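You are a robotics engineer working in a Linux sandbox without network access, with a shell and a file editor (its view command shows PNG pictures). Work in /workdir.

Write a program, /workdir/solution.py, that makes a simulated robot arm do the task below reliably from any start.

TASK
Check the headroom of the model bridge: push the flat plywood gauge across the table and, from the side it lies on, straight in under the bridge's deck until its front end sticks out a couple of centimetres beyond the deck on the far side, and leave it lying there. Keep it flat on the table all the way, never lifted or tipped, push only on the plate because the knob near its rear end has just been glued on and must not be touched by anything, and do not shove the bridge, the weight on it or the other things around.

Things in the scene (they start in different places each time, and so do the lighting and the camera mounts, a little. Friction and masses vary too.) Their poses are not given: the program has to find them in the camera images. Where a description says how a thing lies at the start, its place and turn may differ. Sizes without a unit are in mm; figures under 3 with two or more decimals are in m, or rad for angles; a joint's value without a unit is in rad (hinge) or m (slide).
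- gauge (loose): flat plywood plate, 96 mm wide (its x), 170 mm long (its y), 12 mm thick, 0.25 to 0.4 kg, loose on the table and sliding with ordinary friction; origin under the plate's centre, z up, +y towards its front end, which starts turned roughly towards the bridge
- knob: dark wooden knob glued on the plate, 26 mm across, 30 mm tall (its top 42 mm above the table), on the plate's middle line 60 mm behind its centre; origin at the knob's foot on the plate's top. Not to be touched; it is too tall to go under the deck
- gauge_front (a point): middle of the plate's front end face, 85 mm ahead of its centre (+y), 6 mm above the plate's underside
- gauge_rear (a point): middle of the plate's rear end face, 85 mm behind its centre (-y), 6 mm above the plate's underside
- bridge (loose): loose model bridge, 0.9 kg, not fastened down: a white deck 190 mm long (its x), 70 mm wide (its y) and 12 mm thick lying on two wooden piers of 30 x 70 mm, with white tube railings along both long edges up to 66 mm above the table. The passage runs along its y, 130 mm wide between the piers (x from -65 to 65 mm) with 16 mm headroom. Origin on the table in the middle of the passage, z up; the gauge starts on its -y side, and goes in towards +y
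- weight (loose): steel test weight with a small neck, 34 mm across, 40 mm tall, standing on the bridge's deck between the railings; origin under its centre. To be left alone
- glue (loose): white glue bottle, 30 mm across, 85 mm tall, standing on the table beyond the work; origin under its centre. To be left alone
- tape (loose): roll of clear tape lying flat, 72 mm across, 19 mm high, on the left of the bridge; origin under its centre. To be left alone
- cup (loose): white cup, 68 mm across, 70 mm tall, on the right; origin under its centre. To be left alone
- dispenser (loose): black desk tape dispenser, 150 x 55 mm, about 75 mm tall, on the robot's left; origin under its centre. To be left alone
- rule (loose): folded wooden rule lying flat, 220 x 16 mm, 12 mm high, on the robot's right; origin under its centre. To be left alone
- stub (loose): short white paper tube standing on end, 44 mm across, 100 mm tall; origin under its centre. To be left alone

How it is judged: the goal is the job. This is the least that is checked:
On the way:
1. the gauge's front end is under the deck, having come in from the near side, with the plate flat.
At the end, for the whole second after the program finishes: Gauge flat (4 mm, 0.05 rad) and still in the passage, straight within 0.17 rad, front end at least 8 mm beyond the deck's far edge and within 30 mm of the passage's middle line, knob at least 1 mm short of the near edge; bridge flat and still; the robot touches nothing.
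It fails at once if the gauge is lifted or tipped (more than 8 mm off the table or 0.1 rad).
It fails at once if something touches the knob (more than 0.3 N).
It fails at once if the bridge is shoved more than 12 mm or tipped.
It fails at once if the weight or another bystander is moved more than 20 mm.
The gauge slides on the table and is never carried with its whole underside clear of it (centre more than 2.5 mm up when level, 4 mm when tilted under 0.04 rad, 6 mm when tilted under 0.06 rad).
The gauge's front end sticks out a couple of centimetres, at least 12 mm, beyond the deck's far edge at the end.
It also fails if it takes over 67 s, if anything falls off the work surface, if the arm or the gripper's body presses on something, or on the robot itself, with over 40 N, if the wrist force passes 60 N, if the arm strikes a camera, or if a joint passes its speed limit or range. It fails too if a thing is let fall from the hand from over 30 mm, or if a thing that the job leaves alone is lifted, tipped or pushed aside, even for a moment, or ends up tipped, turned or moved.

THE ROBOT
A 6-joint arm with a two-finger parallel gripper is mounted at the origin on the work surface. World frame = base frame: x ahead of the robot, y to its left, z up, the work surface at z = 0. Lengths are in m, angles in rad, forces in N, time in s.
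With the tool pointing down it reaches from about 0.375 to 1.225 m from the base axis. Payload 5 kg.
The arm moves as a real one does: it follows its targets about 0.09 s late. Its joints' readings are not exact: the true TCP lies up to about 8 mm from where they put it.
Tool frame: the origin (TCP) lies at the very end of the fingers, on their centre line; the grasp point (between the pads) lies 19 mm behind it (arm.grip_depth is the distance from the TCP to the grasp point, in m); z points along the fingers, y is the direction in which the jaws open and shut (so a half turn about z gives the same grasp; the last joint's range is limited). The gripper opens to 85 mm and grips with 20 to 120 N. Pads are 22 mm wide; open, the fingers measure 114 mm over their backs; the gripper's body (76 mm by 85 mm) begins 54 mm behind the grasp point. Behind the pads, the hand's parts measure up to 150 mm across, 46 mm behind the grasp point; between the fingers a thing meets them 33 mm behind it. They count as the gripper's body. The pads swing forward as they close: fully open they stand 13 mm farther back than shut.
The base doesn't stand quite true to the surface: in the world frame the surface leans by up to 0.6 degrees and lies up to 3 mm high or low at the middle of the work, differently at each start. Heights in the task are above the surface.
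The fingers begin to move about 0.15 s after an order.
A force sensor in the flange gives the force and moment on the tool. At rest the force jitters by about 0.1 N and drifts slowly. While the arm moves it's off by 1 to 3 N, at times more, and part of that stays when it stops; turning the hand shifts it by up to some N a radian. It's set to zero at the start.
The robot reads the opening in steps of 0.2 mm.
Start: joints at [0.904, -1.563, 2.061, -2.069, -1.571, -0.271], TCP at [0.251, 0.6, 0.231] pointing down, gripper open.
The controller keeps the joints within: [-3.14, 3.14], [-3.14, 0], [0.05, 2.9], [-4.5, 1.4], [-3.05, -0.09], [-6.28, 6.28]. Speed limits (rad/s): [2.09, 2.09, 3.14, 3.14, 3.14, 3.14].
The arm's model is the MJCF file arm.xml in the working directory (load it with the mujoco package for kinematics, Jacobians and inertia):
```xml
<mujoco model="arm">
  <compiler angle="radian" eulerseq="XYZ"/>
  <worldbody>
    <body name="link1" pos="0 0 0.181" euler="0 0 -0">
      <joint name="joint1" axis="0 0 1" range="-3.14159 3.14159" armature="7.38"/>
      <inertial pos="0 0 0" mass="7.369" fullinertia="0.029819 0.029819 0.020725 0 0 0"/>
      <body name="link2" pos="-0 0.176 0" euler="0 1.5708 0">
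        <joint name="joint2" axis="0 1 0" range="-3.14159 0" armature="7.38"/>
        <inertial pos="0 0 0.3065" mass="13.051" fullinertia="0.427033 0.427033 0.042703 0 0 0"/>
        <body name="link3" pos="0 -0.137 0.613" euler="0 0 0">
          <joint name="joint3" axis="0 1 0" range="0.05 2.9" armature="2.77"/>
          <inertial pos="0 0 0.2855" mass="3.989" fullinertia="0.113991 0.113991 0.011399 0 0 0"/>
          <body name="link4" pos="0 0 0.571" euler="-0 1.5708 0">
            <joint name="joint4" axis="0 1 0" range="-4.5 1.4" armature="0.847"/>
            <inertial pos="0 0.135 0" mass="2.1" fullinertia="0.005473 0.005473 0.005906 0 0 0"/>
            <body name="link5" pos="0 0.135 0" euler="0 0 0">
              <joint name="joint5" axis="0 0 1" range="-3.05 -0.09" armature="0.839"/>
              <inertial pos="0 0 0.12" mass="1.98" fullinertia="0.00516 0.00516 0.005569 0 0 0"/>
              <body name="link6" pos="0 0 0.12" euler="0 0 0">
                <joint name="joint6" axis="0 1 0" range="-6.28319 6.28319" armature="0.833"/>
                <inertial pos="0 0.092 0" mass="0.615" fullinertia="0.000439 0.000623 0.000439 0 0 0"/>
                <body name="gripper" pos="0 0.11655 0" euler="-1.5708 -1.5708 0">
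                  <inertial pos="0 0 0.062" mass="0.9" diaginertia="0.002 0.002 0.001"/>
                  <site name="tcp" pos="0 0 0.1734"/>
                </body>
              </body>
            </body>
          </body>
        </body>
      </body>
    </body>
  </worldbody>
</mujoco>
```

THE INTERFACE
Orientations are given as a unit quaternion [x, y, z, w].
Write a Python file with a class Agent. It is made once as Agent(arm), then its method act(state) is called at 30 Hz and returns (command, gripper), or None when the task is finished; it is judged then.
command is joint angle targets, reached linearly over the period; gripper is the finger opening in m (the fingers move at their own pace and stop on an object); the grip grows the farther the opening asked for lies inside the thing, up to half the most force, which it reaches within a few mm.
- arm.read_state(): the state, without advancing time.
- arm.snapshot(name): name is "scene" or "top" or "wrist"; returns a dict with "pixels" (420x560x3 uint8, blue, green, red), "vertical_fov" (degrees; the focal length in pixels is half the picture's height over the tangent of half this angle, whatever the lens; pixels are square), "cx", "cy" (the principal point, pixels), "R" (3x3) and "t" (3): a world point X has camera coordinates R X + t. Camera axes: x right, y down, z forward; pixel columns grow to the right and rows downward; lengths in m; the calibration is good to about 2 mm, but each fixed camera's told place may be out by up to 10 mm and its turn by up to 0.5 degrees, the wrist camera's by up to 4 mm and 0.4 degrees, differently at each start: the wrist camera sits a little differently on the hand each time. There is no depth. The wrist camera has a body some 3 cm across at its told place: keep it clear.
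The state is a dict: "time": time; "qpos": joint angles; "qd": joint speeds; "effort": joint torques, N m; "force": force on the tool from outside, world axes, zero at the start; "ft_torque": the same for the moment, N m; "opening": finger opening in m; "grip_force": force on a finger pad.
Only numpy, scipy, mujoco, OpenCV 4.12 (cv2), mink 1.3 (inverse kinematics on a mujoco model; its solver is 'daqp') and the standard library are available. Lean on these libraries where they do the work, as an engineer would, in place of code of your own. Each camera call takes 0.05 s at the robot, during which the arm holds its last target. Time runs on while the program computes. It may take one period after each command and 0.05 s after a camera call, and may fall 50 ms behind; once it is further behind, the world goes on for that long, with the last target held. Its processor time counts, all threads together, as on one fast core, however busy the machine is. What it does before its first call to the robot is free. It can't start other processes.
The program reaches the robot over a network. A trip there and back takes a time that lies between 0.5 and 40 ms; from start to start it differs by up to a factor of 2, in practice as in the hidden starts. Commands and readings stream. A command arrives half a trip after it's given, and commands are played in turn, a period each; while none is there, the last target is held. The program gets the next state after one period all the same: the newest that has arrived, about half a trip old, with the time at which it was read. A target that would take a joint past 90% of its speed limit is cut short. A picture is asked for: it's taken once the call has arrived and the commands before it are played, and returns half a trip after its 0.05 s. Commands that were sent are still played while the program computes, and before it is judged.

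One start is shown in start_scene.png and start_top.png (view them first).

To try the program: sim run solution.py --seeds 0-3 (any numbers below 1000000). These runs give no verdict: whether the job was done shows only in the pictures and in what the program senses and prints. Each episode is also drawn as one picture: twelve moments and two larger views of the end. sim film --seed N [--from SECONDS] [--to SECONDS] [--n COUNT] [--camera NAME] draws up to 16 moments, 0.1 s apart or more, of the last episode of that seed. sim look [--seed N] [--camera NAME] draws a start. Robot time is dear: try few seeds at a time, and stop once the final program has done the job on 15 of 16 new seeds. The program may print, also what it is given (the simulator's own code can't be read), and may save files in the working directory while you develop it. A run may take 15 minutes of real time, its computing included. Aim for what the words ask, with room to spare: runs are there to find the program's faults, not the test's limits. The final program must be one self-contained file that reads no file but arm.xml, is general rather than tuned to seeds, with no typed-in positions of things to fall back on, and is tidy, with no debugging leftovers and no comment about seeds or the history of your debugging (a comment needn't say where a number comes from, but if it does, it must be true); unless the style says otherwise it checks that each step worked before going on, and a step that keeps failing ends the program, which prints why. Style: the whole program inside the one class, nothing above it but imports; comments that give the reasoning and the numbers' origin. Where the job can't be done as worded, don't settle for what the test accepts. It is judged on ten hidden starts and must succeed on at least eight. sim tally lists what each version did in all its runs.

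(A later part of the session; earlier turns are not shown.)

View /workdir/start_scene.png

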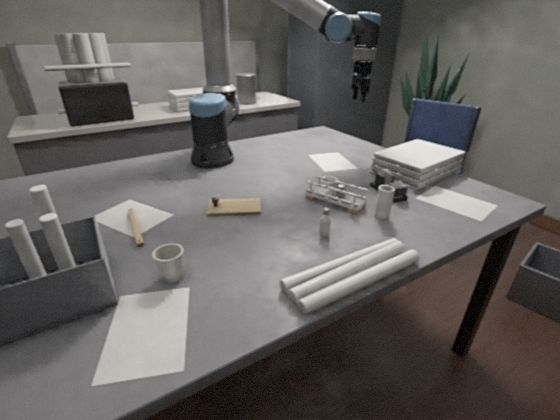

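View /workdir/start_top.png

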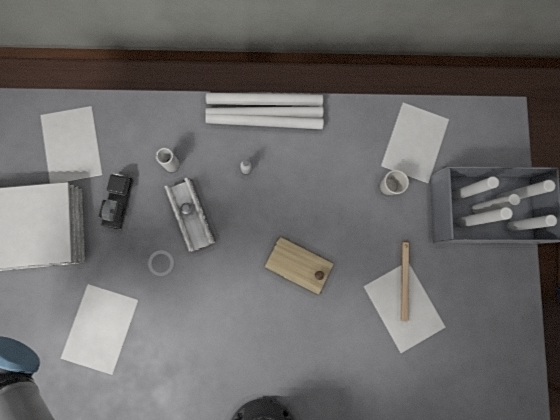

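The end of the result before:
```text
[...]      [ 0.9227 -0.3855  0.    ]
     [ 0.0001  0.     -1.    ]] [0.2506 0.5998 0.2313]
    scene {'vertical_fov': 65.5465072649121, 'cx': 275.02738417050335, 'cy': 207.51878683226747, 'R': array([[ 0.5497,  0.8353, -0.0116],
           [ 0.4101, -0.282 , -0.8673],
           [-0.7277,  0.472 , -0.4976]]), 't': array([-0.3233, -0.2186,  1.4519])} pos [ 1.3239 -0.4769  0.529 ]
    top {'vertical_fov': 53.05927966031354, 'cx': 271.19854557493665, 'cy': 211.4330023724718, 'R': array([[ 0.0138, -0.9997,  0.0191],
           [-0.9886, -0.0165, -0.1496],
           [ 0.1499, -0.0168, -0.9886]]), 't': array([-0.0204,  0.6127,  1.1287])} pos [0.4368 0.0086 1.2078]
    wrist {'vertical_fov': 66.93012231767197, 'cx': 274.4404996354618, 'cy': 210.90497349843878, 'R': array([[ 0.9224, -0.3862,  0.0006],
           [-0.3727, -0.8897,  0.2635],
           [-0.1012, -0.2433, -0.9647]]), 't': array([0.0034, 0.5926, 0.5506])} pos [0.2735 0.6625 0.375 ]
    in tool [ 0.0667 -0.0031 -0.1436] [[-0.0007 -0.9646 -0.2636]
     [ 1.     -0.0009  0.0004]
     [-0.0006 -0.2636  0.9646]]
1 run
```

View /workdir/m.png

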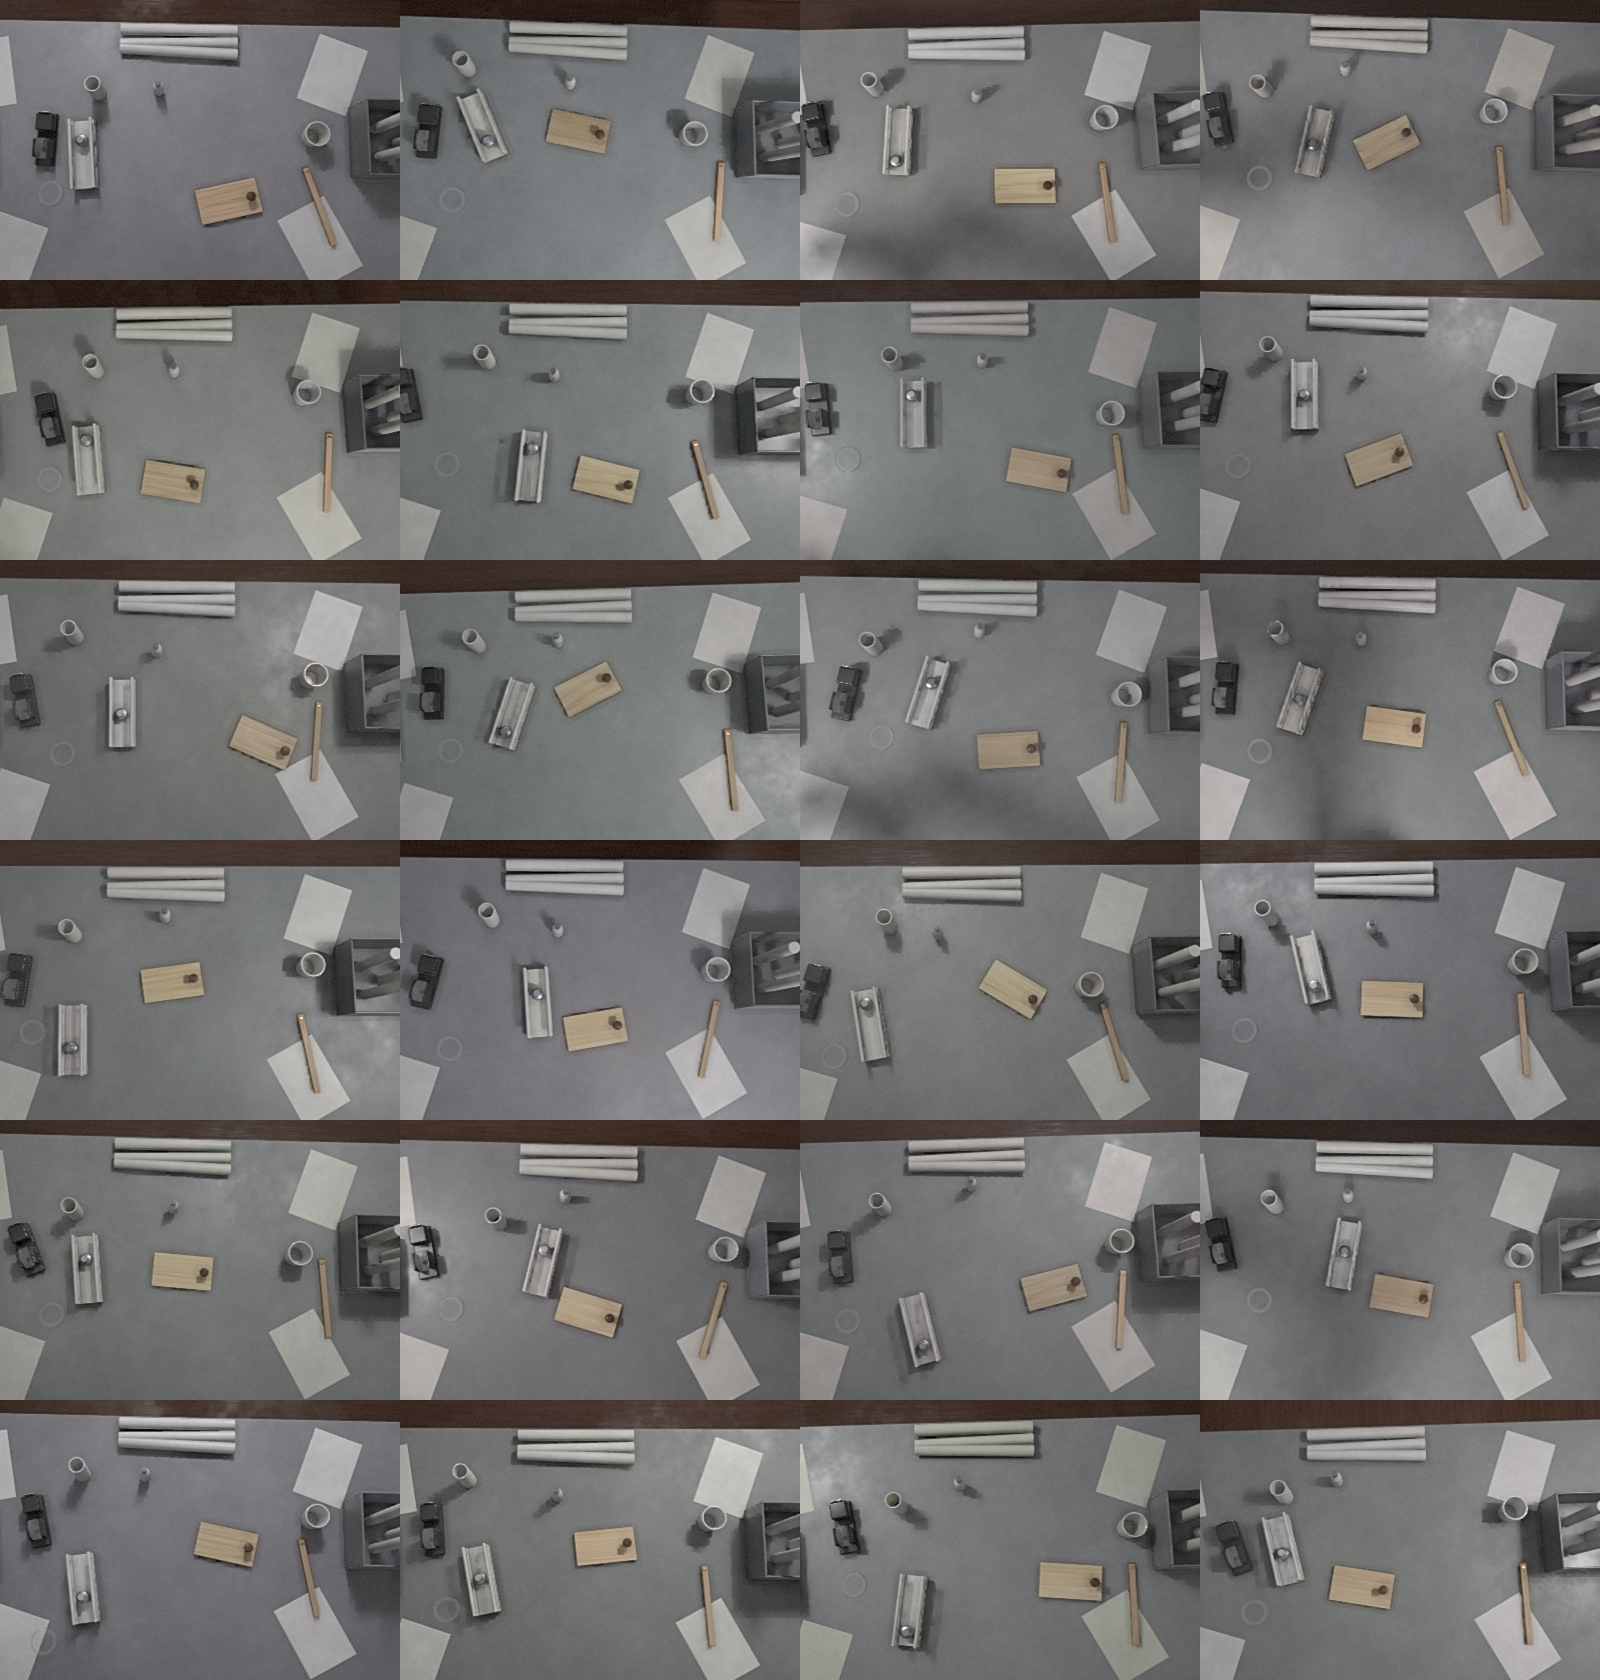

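```bash
cd /workdir; cat > dev/p1.py <<'E'
import numpy as np, mujoco, pickle, mink, cv2, time
class Agent:
    def __init__(s,arm):
        s.arm=arm; s.m=mujoco.MjModel.from_xml_path('arm.xml'); s.cfg=mink.Configuration(s.m)
        s.task=mink.FrameTask('tcp','site',1.0,0.5); s.g=s.run(); s.open=0.064; s.log=[]; s.pics=[]
    def act(s,st):
        s.st=st; s.log.append((dict(st),getattr(s,'pose',None)))
        q=next(s.g,None)
        if q is None:
            pickle.dump((s.pics,s.log),open('dev/d%d.pkl'%s.id,'wb')); return None
        return q,s.open
    def ik(s,p):
        c,n=np.cos(p[3]),np.sin(p[3]); R=np.array([[c,n,0],[n,-c,0],[0,0,-1]])
        s.task.set_target(mink.SE3.from_rotation_and_translation(mink.SO3.from_matrix(R),np.array(p[:3])))
        for _ in range(2): s.cfg.integrate_inplace(mink.solve_ik(s.cfg,[s.task],1.0,'daqp',1e-9),1.0)
        s.pose=np.array(p); return s.cfg.q.copy()
    def move(s,p,T):
        a=s.pose.copy();n=int(T*30)
        for i in range(1,n+1):
            u=i/n; yield s.ik(a+(np.array(p)-a)*u*u*(3-2*u))
    def wait(s,n):
        for _ in range(n): yield s.cfg.q.copy()
    def snap(s,n):
        c=s.arm.snapshot(n); c['name']=n; c['st']=s.st; c['pose']=s.pose.copy(); s.pics.append(c); return c
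    def run(s):
        s.cfg.update(s.st['qpos']); T=s.cfg.get_transform_frame_to_world('tcp','site'); R=T.rotation().as_matrix()
        s.pose=np.r_[T.translation(),np.arctan2(R[1,0],R[0,0])]
        c=s.snap('top'); s.snap('scene'); s.id=int(c['cx']*1000)%1000; print('id',s.id)
        f=210/np.tan(np.radians(c['vertical_fov'])/2);K=np.array([[f,0,c['cx']],[0,f,c['cy']],[0,0,1]])
        R,t=c['R'],c['t'];H=K@np.c_[R[:,0],R[:,1],R[:,2]*.012+t]@np.array([[.002,0,.3],[0,.002,-.5],[0,0,1]])
        o=cv2.warpPerspective(c['pixels'],H,(300,500),flags=cv2.WARP_INVERSE_MAP|1).astype(float)
        m=cv2.morphologyEx(((o[...,2]-o[...,0])>22).astype('u1'),cv2.MORPH_OPEN,np.ones((13,13)))
        k=max(cv2.findContours(m,0,1)[0],key=cv2.contourArea);(x,y),(w,h),a=cv2.minAreaRect(k);a=np.radians(a)+(np.pi/2 if h>w else 0);a%=np.pi
        g=np.array([.3+.002*x,-.5+.002*y]);print(g,a,w,h)
        for p,T in (([.6,.2,.2,np.pi/2],1.8),([.6,.1,.12,np.pi/2],1),([.6,.0,.2,np.pi/2],1)):
            yield from s.move(p,T); yield from s.wait(7); s.snap('wrist')
        u=np.array([np.cos(a),np.sin(a)])
        for d,z,T in ((.05,.12,1.3),(.112,.12,.6),(.112,.03,.9)):
            yield from s.move([*(g-u*d),z,a],T); yield from s.wait(7); s.snap('wrist')
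        f0=s.st['force'][2]
        for i in range(200):
            yield s.ik(s.pose-[0,0,.012/30,0])
            if s.st['force'][2]-f0>3: break
        print('touch',s.pose,s.st['time'])
        yield from s.wait(8)
        yield from s.move(s.pose+[0,0,.006,0],.3); yield from s.wait(6); s.snap('wrist')
        yield from s.move(s.pose+[*(u*.025),0,0],.8); yield from s.wait(6); s.snap('wrist')
        for kap,ax in ((3,0),(-5,0),(0,0),(7,.04),(0,0),(-9,.04),(0,0)):
            for i in range(15):
                d=.025/15;th=s.pose[3];l=-(.096+ax)*kap*d
                yield s.ik(s.pose+[d*np.cos(th)-l*np.sin(th),d*np.sin(th)+l*np.cos(th),0,kap*d])
            yield from s.wait(6); s.snap('wrist')
E
sim run dev/p1.py --seeds 7; ls dev pics
```

```text
seed 7: ran (19.82 s)
  peaks (forces smoothed over 0.04 s; joint_speed as a share of its limit): {'wrist_N': 49.52, 'joint_speed': 0.37}
  printed:
    id 198
    [ 0.44688237 -0.15152942] 1.8157750060567805 48.02205276489258 84.6449203491211
    touch [ 0.47404636 -0.26018538 -0.004       1.81577501] 11.3
seed 7 drawn, picture: /workdir/pics/film_2_7.png
1 run
dev:
d198.pkl
p0.py
p1.py

pics:
film_2_7.png
look_1.png
look_10.png
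look_11.png
look_12.png
look_13.png
look_14.png
look_15.png
look_16.png
look_17.png
look_18.png
look_19.png
look_2.png
look_20.png
look_21.png
look_22.png
look_23.png
look_24.png
look_25.png
look_26.png
look_27.png
look_28.png
look_29.png
look_3.png
look_30.png
look_31.png
look_4.png
look_5.png
look_6.png
look_7.png
look_8.png
look_9.png
```

```bash
cd /workdir; cat > dev/v.py <<'E'
import pickle,cv2,numpy as np,mujoco
np.set_printoptions(precision=4,suppress=True,linewidth=150)
P,L=pickle.load(open('dev/d198.pkl','rb'))
I=[p['pixels'] for p in P[2:]]
cv2.imwrite('m.png',np.vstack([np.hstack([I[j] for j in r]) for r in ((0,1,2),(3,4,5),(7,9,13))]))
m=mujoco.MjModel.from_xml_path('arm.xml');d=mujoco.MjData(m)
def fk(q):
    d.qpos[:]=q;mujoco.mj_kinematics(m,d);return d.site_xpos[0].copy(),d.site_xmat[0].reshape(3,3).copy()
for c in P[2:]:
    p,R=fk(c['st']['qpos']);print(R.T@(-c['R'].T@c['t']-p),(R.T@c['R'].T)[:,2],p-c['pose'][:3],c['st']['opening'],c['st']['force'])
for st,p in L:
    if 10.6<st['time']<12.1 or 12.9<st['time']<14.2: print(round(st['time'],3),p,fk(st['qpos'])[0],st['force'],st['opening'])
E
python dev/v.py
```

View /workdir/m.png

View /workdir/pics/film_2_7.png

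```text
[ 0.0667 -0.0031 -0.1436] [-0.2636  0.0004  0.9646] [ 0. -0. -0.] 0.064075 [-0.8732  1.487  -0.1345]
[ 0.0667 -0.0031 -0.1436] [-0.2636  0.0004  0.9646] [-0. -0. -0.] 0.064075 [-0.4646  1.1566  0.4676]
[ 0.0667 -0.0031 -0.1436] [-0.2636  0.0004  0.9646] [ 0. -0.  0.] 0.064075 [-0.7869  1.827   0.2579]
[ 0.0667 -0.0031 -0.1436] [-0.2636  0.0004  0.9646] [-0. -0. -0.] 0.064075 [-0.8459  1.4605  0.1161]
[ 0.0667 -0.0031 -0.1436] [-0.2636  0.0004  0.9646] [-0. -0. -0.] 0.064075 [-1.0752  1.4287  0.4745]
[ 0.0667 -0.0031 -0.1436] [-0.2636  0.0004  0.9646] [-0.  0. -0.] 0.064075 [-1.2769  0.8837  0.2335]
[ 0.0667 -0.0031 -0.1436] [-0.2636  0.0004  0.9646] [ 0. -0.  0.] 0.064075 [-1.0066  0.4293 -0.5193]
[ 0.0667 -0.0031 -0.1436] [-0.2636  0.0004  0.9646] [ 0.     -0.0001  0.0001] 0.064075 [-1.175   0.1545  0.1719]
[ 0.0667 -0.0031 -0.1436] [-0.2636  0.0004  0.9646] [ 0.     -0.0001  0.0001] 0.064075 [-0.9491  0.1252  0.3389]
[ 0.0667 -0.0031 -0.1436] [-0.2636  0.0004  0.9646] [ 0.     -0.0001  0.    ] 0.064075 [-1.0178 -0.1037 -0.9719]
[ 0.0667 -0.0031 -0.1436] [-0.2636  0.0004  0.9646] [ 0.0001 -0.0001  0.    ] 0.064075 [-1.0859 -0.2296  0.212 ]
[ 0.0667 -0.0031 -0.1436] [-0.2636  0.0004  0.9646] [ 0.     -0.0001  0.    ] 0.064075 [-2.1391  0.3158  0.7033]
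[ 0.0667 -0.0031 -0.1436] [-0.2636  0.0004  0.9646] [ 0.     -0.0001  0.    ] 0.064075 [-1.1893  0.261  -0.3503]
[ 0.0667 -0.0031 -0.1436] [-0.2636  0.0004  0.9646] [ 0.0001 -0.      0.    ] 0.064075 [-0.514   0.1515 -0.2181]
[ 0.0667 -0.0031 -0.1436] [-0.2636  0.0004  0.9646] [ 0.     -0.0001  0.    ] 0.064075 [-1.1865 -0.6395 -0.0395]
10.633 [ 0.474  -0.2602  0.004   1.8158] [ 0.474  -0.2602  0.0051] [-1.5559  0.8512  0.839 ] 0.064075
10.667 [ 0.474  -0.2602  0.0036  1.8158] [ 0.4741 -0.2602  0.0047] [-0.9385  1.3787  0.7255] 0.064075
10.7 [ 0.474  -0.2602  0.0032  1.8158] [ 0.474  -0.2602  0.0043] [-1.3821  1.3028  0.4053] 0.064075
10.733 [ 0.474  -0.2602  0.0028  1.8158] [ 0.4741 -0.2602  0.0039] [-1.0478  0.8057  0.4126] 0.064075
10.767 [ 0.474  -0.2602  0.0024  1.8158] [ 0.474  -0.2602  0.0035] [-1.1046  0.7161  0.6371] 0.064075
10.8 [ 0.474  -0.2602  0.002   1.8158] [ 0.4741 -0.2602  0.0031] [-1.7662  0.8942  0.4601] 0.064075
10.833 [ 0.474  -0.2602  0.0016  1.8158] [ 0.474  -0.2602  0.0027] [-1.115   1.2022  1.1763] 0.064075
10.867 [ 0.474  -0.2602  0.0012  1.8158] [ 0.474  -0.2602  0.0023] [-1.2071  0.9734  0.6346] 0.064075
10.9 [ 0.474  -0.2602  0.0008  1.8158] [ 0.474  -0.2602  0.0019] [-0.9511  1.3161  0.802 ] 0.064075
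10.933 [ 0.474  -0.2602  0.0004  1.8158] [ 0.474  -0.2602  0.0015] [-0.6359  1.2958  0.6892] 0.064075
10.967 [ 0.474  -0.2602 -0.      1.8158] [ 0.4741 -0.2602  0.0011] [-0.6513  1.4535  0.1885] 0.064075
11.0 [ 0.474  -0.2602 -0.0004  1.8158] [ 0.4741 -0.2602  0.0007] [-0.2458  1.9625  0.0618] 0.064075
11.033 [ 0.474  -0.2602 -0.0008  1.8158] [ 0.474  -0.2602  0.0003] [-0.2984  1.2676  0.4062] 0.064075
11.067 [ 0.474  -0.2602 -0.0012  1.8158] [ 0.474  -0.2602 -0.0001] [-0.8416  1.6772  0.2006] 0.064075
11.1 [ 0.474  -0.2602 -0.0016  1.8158] [ 0.4741 -0.2602 -0.0005] [-0.9537  1.5147  0.0653] 0.064075
11.133 [ 0.474  -0.2602 -0.002   1.8158] [ 0.474  -0.2602 -0.0009] [-0.9983  1.1961  0.0617] 0.064075
11.167 [ 0.474  -0.2602 -0.0024  1.8158] [ 0.474  -0.2602 -0.0013] [-1.2681  1.0211  0.5665] 0.064075
11.2 [ 0.474  -0.2602 -0.0028  1.8158] [ 0.474  -0.2602 -0.0017] [-1.3292  1.0948  0.8064] 0.064075
11.233 [ 0.474  -0.2602 -0.0032  1.8158] [ 0.474  -0.2602 -0.0021] [-1.301   1.1619  0.4287] 0.064075
11.267 [ 0.474  -0.2602 -0.0036  1.8158] [ 0.474  -0.2602 -0.0025] [-1.1521  0.7612  0.7895] 0.064075
11.3 [ 0.474  -0.2602 -0.004   1.8158] [ 0.4741 -0.2602 -0.0029] [-3.1556  3.7264 12.4141] 0.064075
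11.333 [ 0.474  -0.2602 -0.004   1.8158] [ 0.4742 -0.2603 -0.0031] [-10.143    9.8196  30.8401] 0.064075
11.367 [ 0.474  -0.2602 -0.004   1.8158] [ 0.4744 -0.2603 -0.0032] [-15.1345  13.656   41.4224] 0.064075
11.4 [ 0.474  -0.2602 -0.004   1.8158] [ 0.4744 -0.2603 -0.0032] [-17.0495  14.8709  45.365 ] 0.064075
11.433 [ 0.474  -0.2602 -0.004   1.8158] [ 0.4744 -0.2603 -0.0033] [-17.6376  14.6423  45.6088] 0.064075
11.467 [ 0.474  -0.2602 -0.004   1.8158] [ 0.4744 -0.2603 -0.0033] [-17.3672  14.5652  45.2621] 0.064075
11.5 [ 0.474  -0.2602 -0.004   1.8158] [ 0.4744 -0.2603 -0.0033] [-17.274   14.4685  44.9122] 0.064075
11.533 [ 0.474  -0.2602 -0.004   1.8158] [ 0.4744 -0.2603 -0.0032] [-17.1535  14.3159  44.4563] 0.064075
11.567 [ 0.474  -0.2602 -0.004   1.8158] [ 0.4744 -0.2603 -0.0032] [-17.0784  14.0257  44.0208] 0.064075
11.6 [ 0.474  -0.2602 -0.0038  1.8158] [ 0.4744 -0.2603 -0.0032] [-16.8933  13.8724  44.0168] 0.064075
11.633 [ 0.474  -0.2602 -0.0032  1.8158] [ 0.4744 -0.2603 -0.0032] [-16.2007  13.077   41.5468] 0.064075
11.667 [ 0.474  -0.2602 -0.0024  1.8158] [ 0.4743 -0.2603 -0.0031] [-13.5466  10.552   31.8659] 0.064075
11.7 [ 0.474  -0.2602 -0.0015  1.8158] [ 0.4742 -0.2602 -0.0029] [-7.6889  5.0374 13.8019] 0.064075
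11.733 [ 0.474  -0.2602 -0.0005  1.8158] [ 0.4741 -0.2601 -0.0025] [-0.6844 -0.0727 -0.2631] 0.064075
11.767 [ 0.474  -0.2602  0.0004  1.8158] [ 0.474  -0.2602 -0.0019] [-0.6295 -0.2078 -0.7126] 0.064075
11.8 [ 0.474  -0.2602  0.0012  1.8158] [ 0.474  -0.2602 -0.0011] [-0.9396  0.0881 -0.3662] 0.064075
11.833 [ 0.474  -0.2602  0.0018  1.8158] [ 0.474  -0.2602 -0.0003] [-0.7687  0.5696 -0.9449] 0.064075
11.867 [ 0.474  -0.2602  0.002   1.8158] [ 0.4741 -0.2602  0.0005] [-1.8136  1.0478 -0.2919] 0.064075
11.9 [ 0.474  -0.2602  0.002   1.8158] [ 0.4741 -0.2602  0.0012] [-1.4947  1.9249 -0.0582] 0.064075
11.933 [ 0.474  -0.2602  0.002   1.8158] [ 0.4741 -0.2602  0.0016] [-0.8359  1.0209 -0.0155] 0.064075
11.967 [ 0.474  -0.2602  0.002   1.8158] [ 0.4741 -0.2602  0.0018] [-0.8916  0.9116 -0.6201] 0.064075
12.0 [ 0.474  -0.2602  0.002   1.8158] [ 0.4741 -0.2602  0.002 ] [-1.048   1.0463 -0.6079] 0.064075
12.033 [ 0.474  -0.2602  0.002   1.8158] [ 0.4741 -0.2602  0.002 ] [-1.2117  0.8667 -0.8012] 0.064075
12.067 [ 0.474  -0.2602  0.002   1.8158] [ 0.4741 -0.2602  0.002 ] [-1.0066  0.4293 -0.5193] 0.064075
12.925 [ 0.468  -0.2359  0.002   1.8158] [ 0.4683 -0.2371  0.002 ] [-1.1675  0.6628  0.4987] 0.064075
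12.958 [ 0.468  -0.2359  0.002   1.8158] [ 0.4682 -0.2366  0.002 ] [-1.3699  0.5574  0.8966] 0.064075
12.992 [ 0.468  -0.2359  0.002   1.8158] [ 0.4681 -0.2363  0.002 ] [-1.1481  0.5243  0.304 ] 0.064075
13.025 [ 0.468  -0.2359  0.002   1.8158] [ 0.4681 -0.2361  0.002 ] [-1.2549  0.4084  0.5243] 0.064075
13.058 [ 0.468  -0.2359  0.002   1.8158] [ 0.468 -0.236  0.002] [-1.1139  0.2485  0.47  ] 0.064075
13.092 [ 0.468  -0.2359  0.002   1.8158] [ 0.468  -0.236   0.0021] [-1.3537  0.2347  0.5463] 0.064075
13.125 [ 0.468  -0.2359  0.002   1.8158] [ 0.468  -0.236   0.0021] [-1.175   0.1545  0.1719] 0.064075
13.217 [ 0.468  -0.2342  0.002   1.8208] [ 0.468 -0.236  0.002] [-0.9493 -0.2161  0.1721] 0.064075
13.25 [ 0.4681 -0.2325  0.002   1.8258] [ 0.4681 -0.2357  0.0021] [-1.0517 -0.3395 -0.3522] 0.064075
13.283 [ 0.4681 -0.2307  0.002   1.8308] [ 0.4681 -0.2349  0.0021] [-0.2672 -0.6275 -0.023 ] 0.064075
13.317 [ 0.4682 -0.229   0.002   1.8358] [ 0.4681 -0.2336  0.0021] [-0.2403 -1.6024 -0.498 ] 0.064075
13.35 [ 0.4682 -0.2273  0.002   1.8408] [ 0.4682 -0.232   0.0021] [-0.3955 -0.9069  0.6906] 0.064075
13.383 [ 0.4682 -0.2255  0.002   1.8458] [ 0.4682 -0.2304  0.0021] [-1.581  -1.2027  0.1025] 0.064075
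13.417 [ 0.4682 -0.2238  0.002   1.8508] [ 0.4683 -0.2287  0.0021] [-1.0087 -0.6252  0.4199] 0.064075
13.45 [ 0.4682 -0.2221  0.002   1.8558] [ 0.4683 -0.227   0.0021] [-0.2218 -0.4786  1.1234] 0.064075
13.483 [ 0.4682 -0.2203  0.002   1.8608] [ 0.4683 -0.2253  0.0021] [-0.6247 -0.5694  0.2685] 0.064075
13.517 [ 0.4682 -0.2186  0.002   1.8658] [ 0.4683 -0.2235  0.0021] [-1.5763 -0.8194  0.6414] 0.064075
13.55 [ 0.4682 -0.2169  0.002   1.8708] [ 0.4683 -0.2218  0.0021] [-1.0295 -0.972  -0.0469] 0.064075
13.583 [ 0.4681 -0.2151  0.002   1.8758] [ 0.4683 -0.22    0.0021] [-0.3317 -0.8938  0.1847] 0.064075
13.617 [ 0.4681 -0.2134  0.002   1.8808] [ 0.4683 -0.2183  0.0021] [-0.9338  0.1339  0.0285] 0.064075
13.65 [ 0.4681 -0.2117  0.002   1.8858] [ 0.4683 -0.2166  0.0021] [-1.7341 -1.1595  0.4442] 0.064075
13.683 [ 0.468  -0.2099  0.002   1.8908] [ 0.4682 -0.2148  0.0021] [-1.2458 -0.9933  0.2222] 0.064075
13.717 [ 0.468  -0.2099  0.002   1.8908] [ 0.4682 -0.2131  0.0021] [-1.732  -0.2139 -0.6077] 0.064075
13.75 [ 0.468  -0.2099  0.002   1.8908] [ 0.4681 -0.2117  0.0021] [-0.9778  0.3804  0.0018] 0.064075
13.783 [ 0.468  -0.2099  0.002   1.8908] [ 0.468  -0.2107  0.002 ] [-1.2063  0.4948  0.4559] 0.064075
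13.817 [ 0.468  -0.2099  0.002   1.8908] [ 0.468  -0.2103  0.002 ] [-0.7384  0.0356  0.9668] 0.064075
13.85 [ 0.468  -0.2099  0.002   1.8908] [ 0.468  -0.2101  0.0021] [-0.8158  0.205   0.1377] 0.064075
13.883 [ 0.468  -0.2099  0.002   1.8908] [ 0.468  -0.21    0.0021] [-0.9491  0.1252  0.3389] 0.064075
13.975 [ 0.4667 -0.2086  0.002   1.8824] [ 0.468  -0.21    0.0021] [-0.8512  0.05   -0.0717] 0.064075
14.008 [ 0.4654 -0.2073  0.002   1.8741] [ 0.4678 -0.2098  0.0021] [-0.6371 -0.6488 -0.8655] 0.064075
14.042 [ 0.4642 -0.2059  0.002   1.8658] [ 0.4672 -0.2091  0.0021] [-0.8576 -1.2189 -1.0208] 0.064075
14.075 [ 0.4629 -0.2045  0.002   1.8574] [ 0.4663 -0.2082  0.0021] [-0.9406 -0.5525 -0.3718] 0.064075
14.108 [ 0.4617 -0.2032  0.002   1.8491] [ 0.4651 -0.2069  0.002 ] [-0.576  -0.2163 -0.466 ] 0.064075
14.142 [ 0.4605 -0.2018  0.002   1.8408] [ 0.4639 -0.2056  0.002 ] [-1.2928 -0.2276  0.1482] 0.064075
14.175 [ 0.4592 -0.2004  0.002   1.8324] [ 0.4627 -0.2042  0.002 ] [-1.3719 -0.3057  0.1455] 0.064075
```

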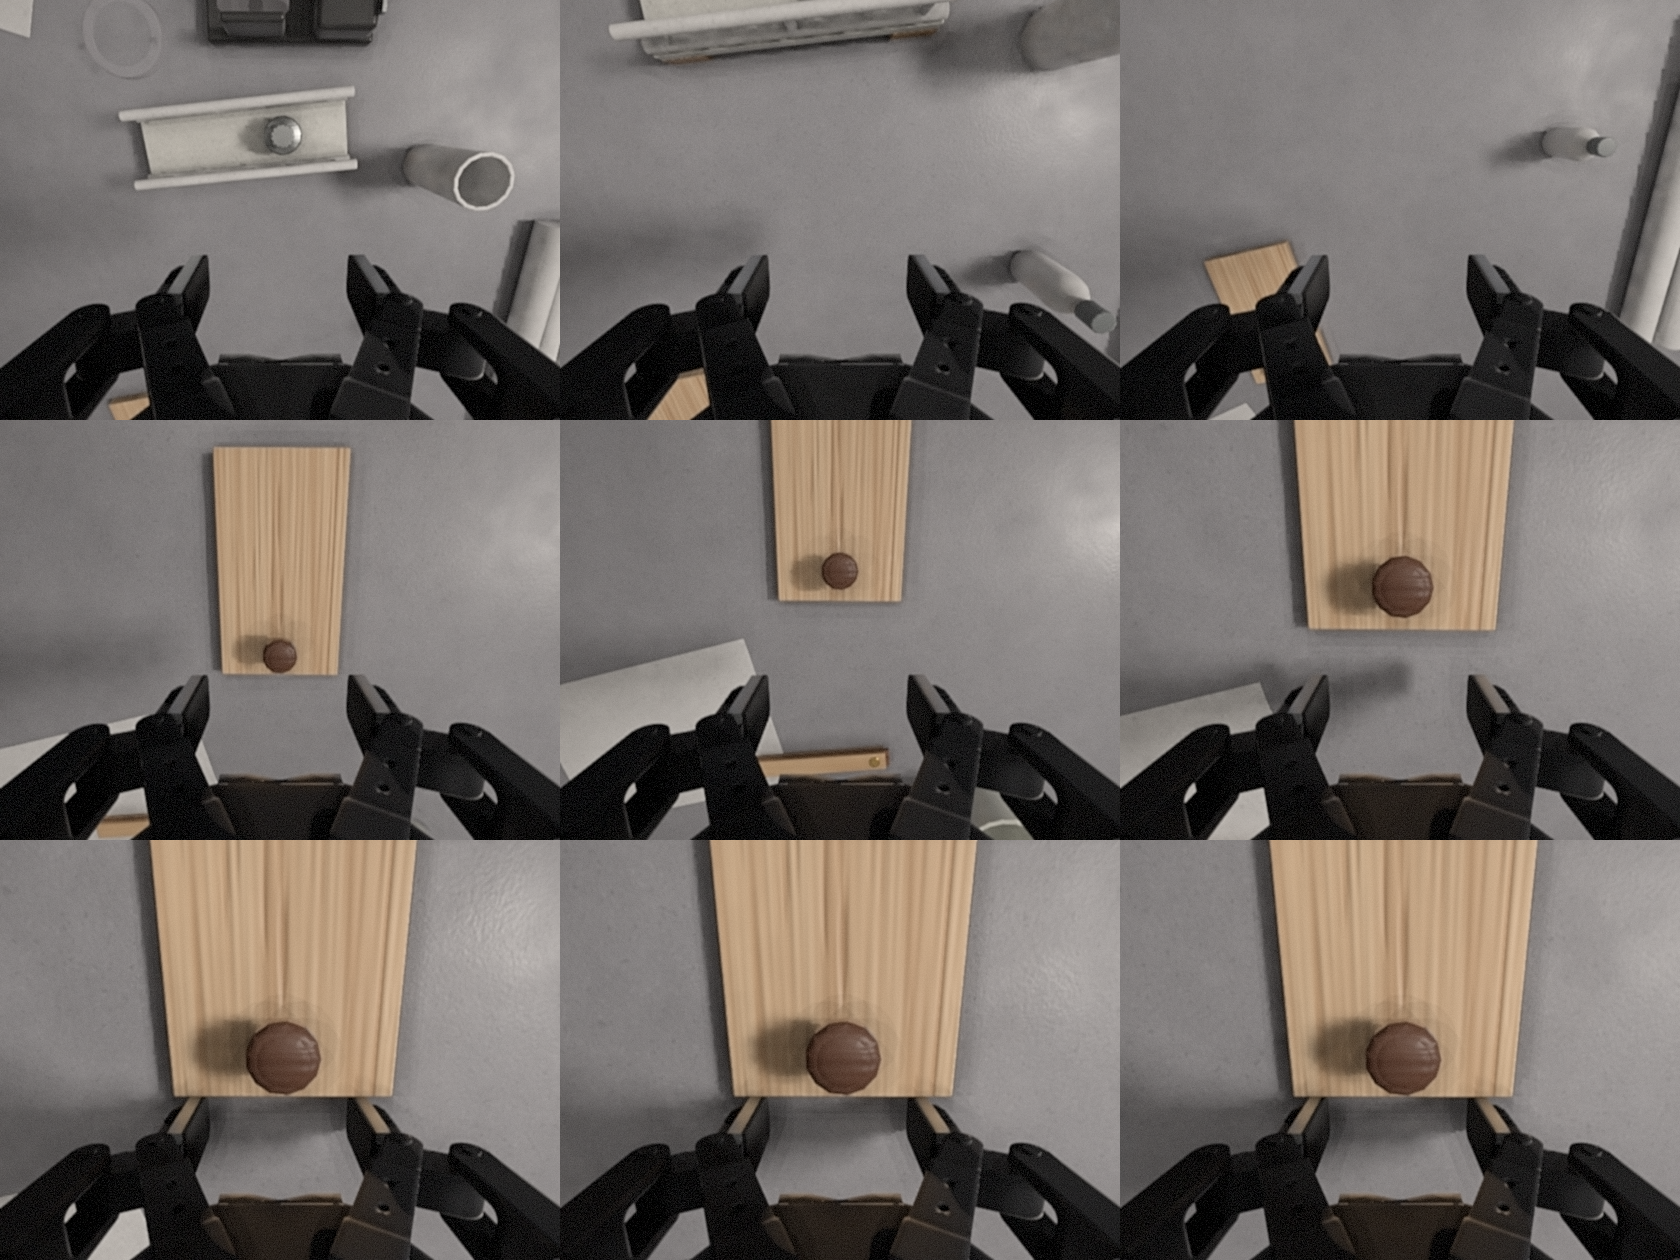

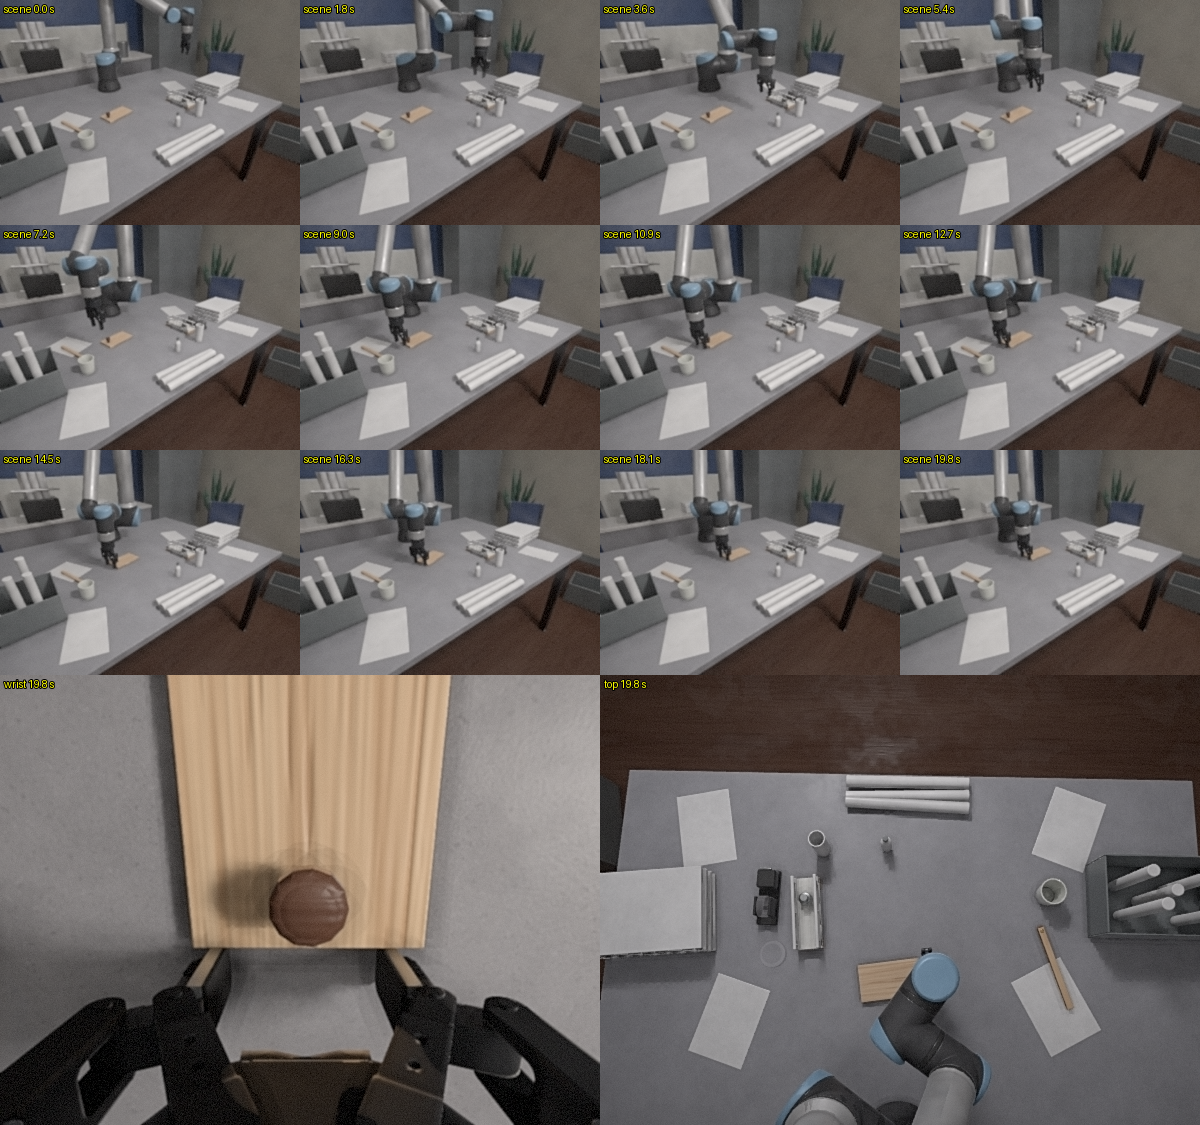

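```bash
cd /workdir; cat > dev/v.py <<'E'
import pickle,cv2,numpy as np
P,L=pickle.load(open('dev/d198.pkl','rb'))
a=cv2.resize(P[2]['pixels'][70:210,100:380],None,fx=5,fy=5,interpolation=cv2.INTER_CUBIC)
b=cv2.resize(P[3]['pixels'][0:90,40:390],None,fx=4,fy=4,interpolation=cv2.INTER_CUBIC)
c=cv2.resize(P[1]['pixels'][160:260,260:460],None,fx=7,fy=7,interpolation=cv2.INTER_CUBIC)
cv2.imwrite('m.png',np.vstack([a,b,c]))
I=[cv2.resize(cv2.imread(f'pics/look_{i}.png')[110:300,130:450],None,fx=2.5,fy=2.5,interpolation=cv2.INTER_CUBIC) for i in (6,18,22,26,8,19)]
cv2.imwrite('m2.png',np.vstack([np.hstack(I[2*k:2*k+2]) for k in range(3)]))
print([(p['name'],p['vertical_fov'],p['cx'],p['cy']) for p in P[:3]], -P[0]['R'].T@P[0]['t'],P[0]['R'])
E
python dev/v.py
```

View /workdir/m.png

View /workdir/m2.png

```text
[('top', 53.05927966031354, 271.19854557493665, 211.4330023724718), ('scene', 65.5465072649121, 275.02738417050335, 207.51878683226747), ('wrist', 66.93012231767197, 274.4404996354618, 210.90497349843878)] [ 0.41425723 -0.01917116  1.18433455] [[ 0.03152561 -0.99929813 -0.0202334 ]
 [-0.98619158 -0.02780656 -0.16325738]
 [ 0.16258017  0.0251008  -0.98637601]]
```

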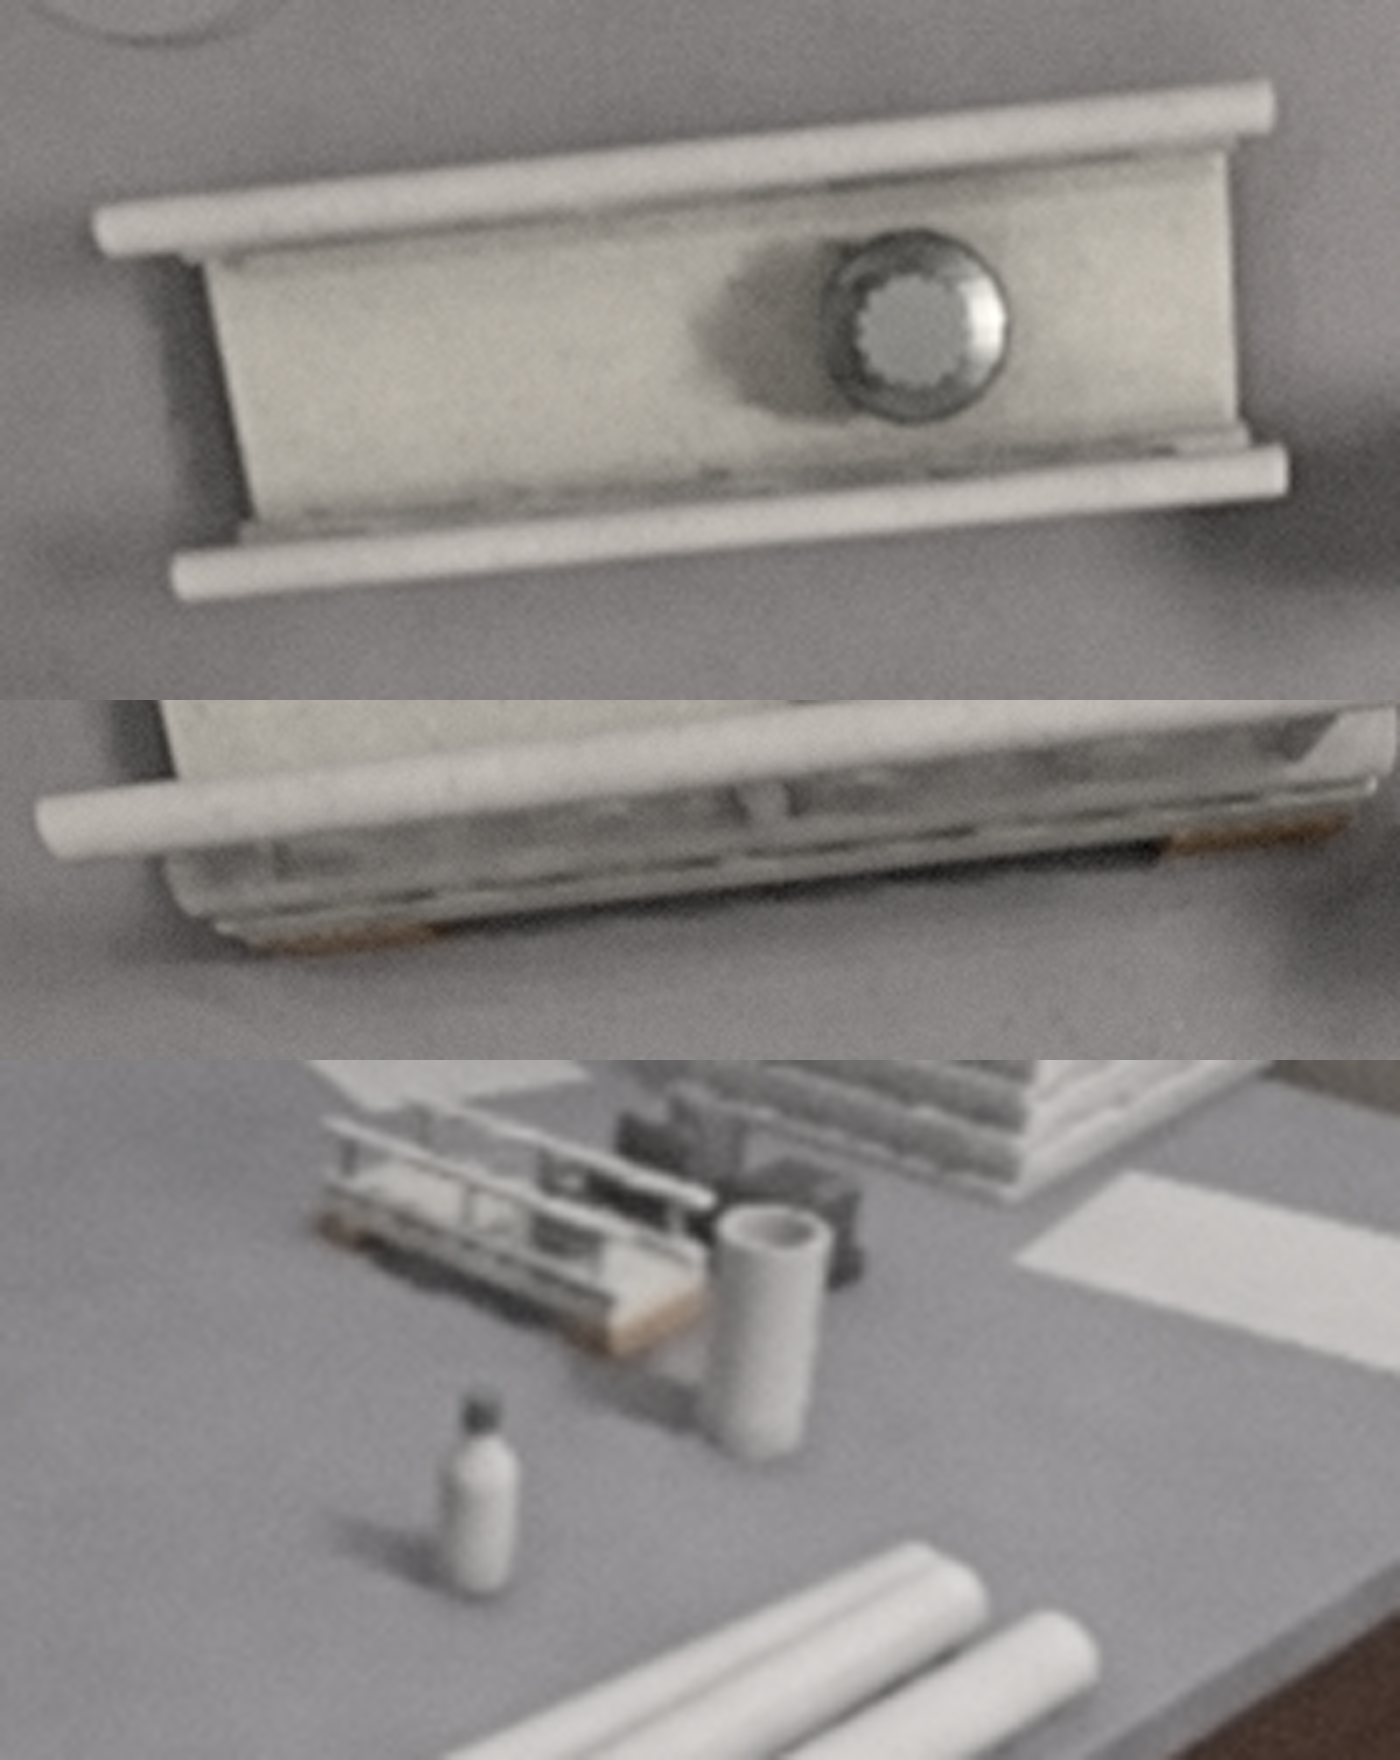

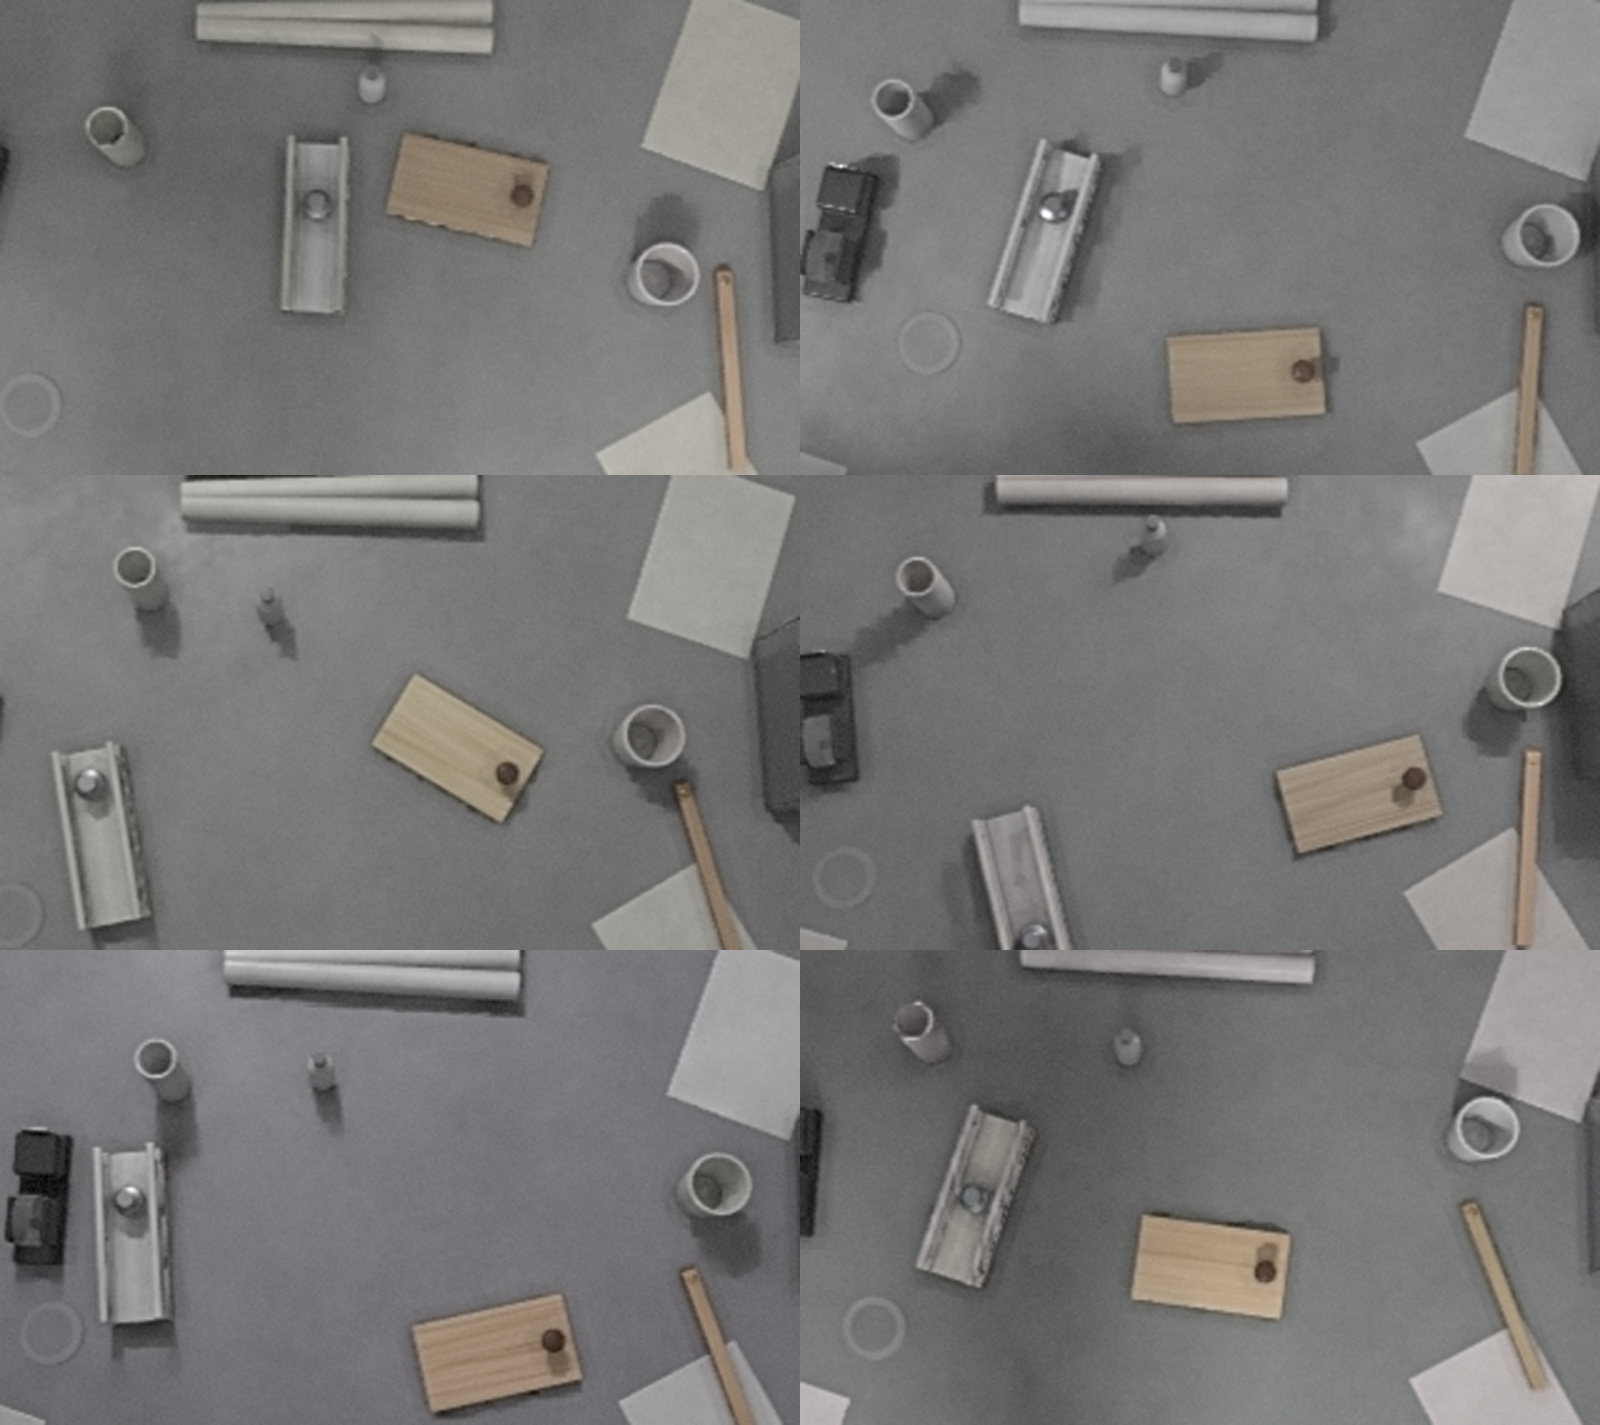

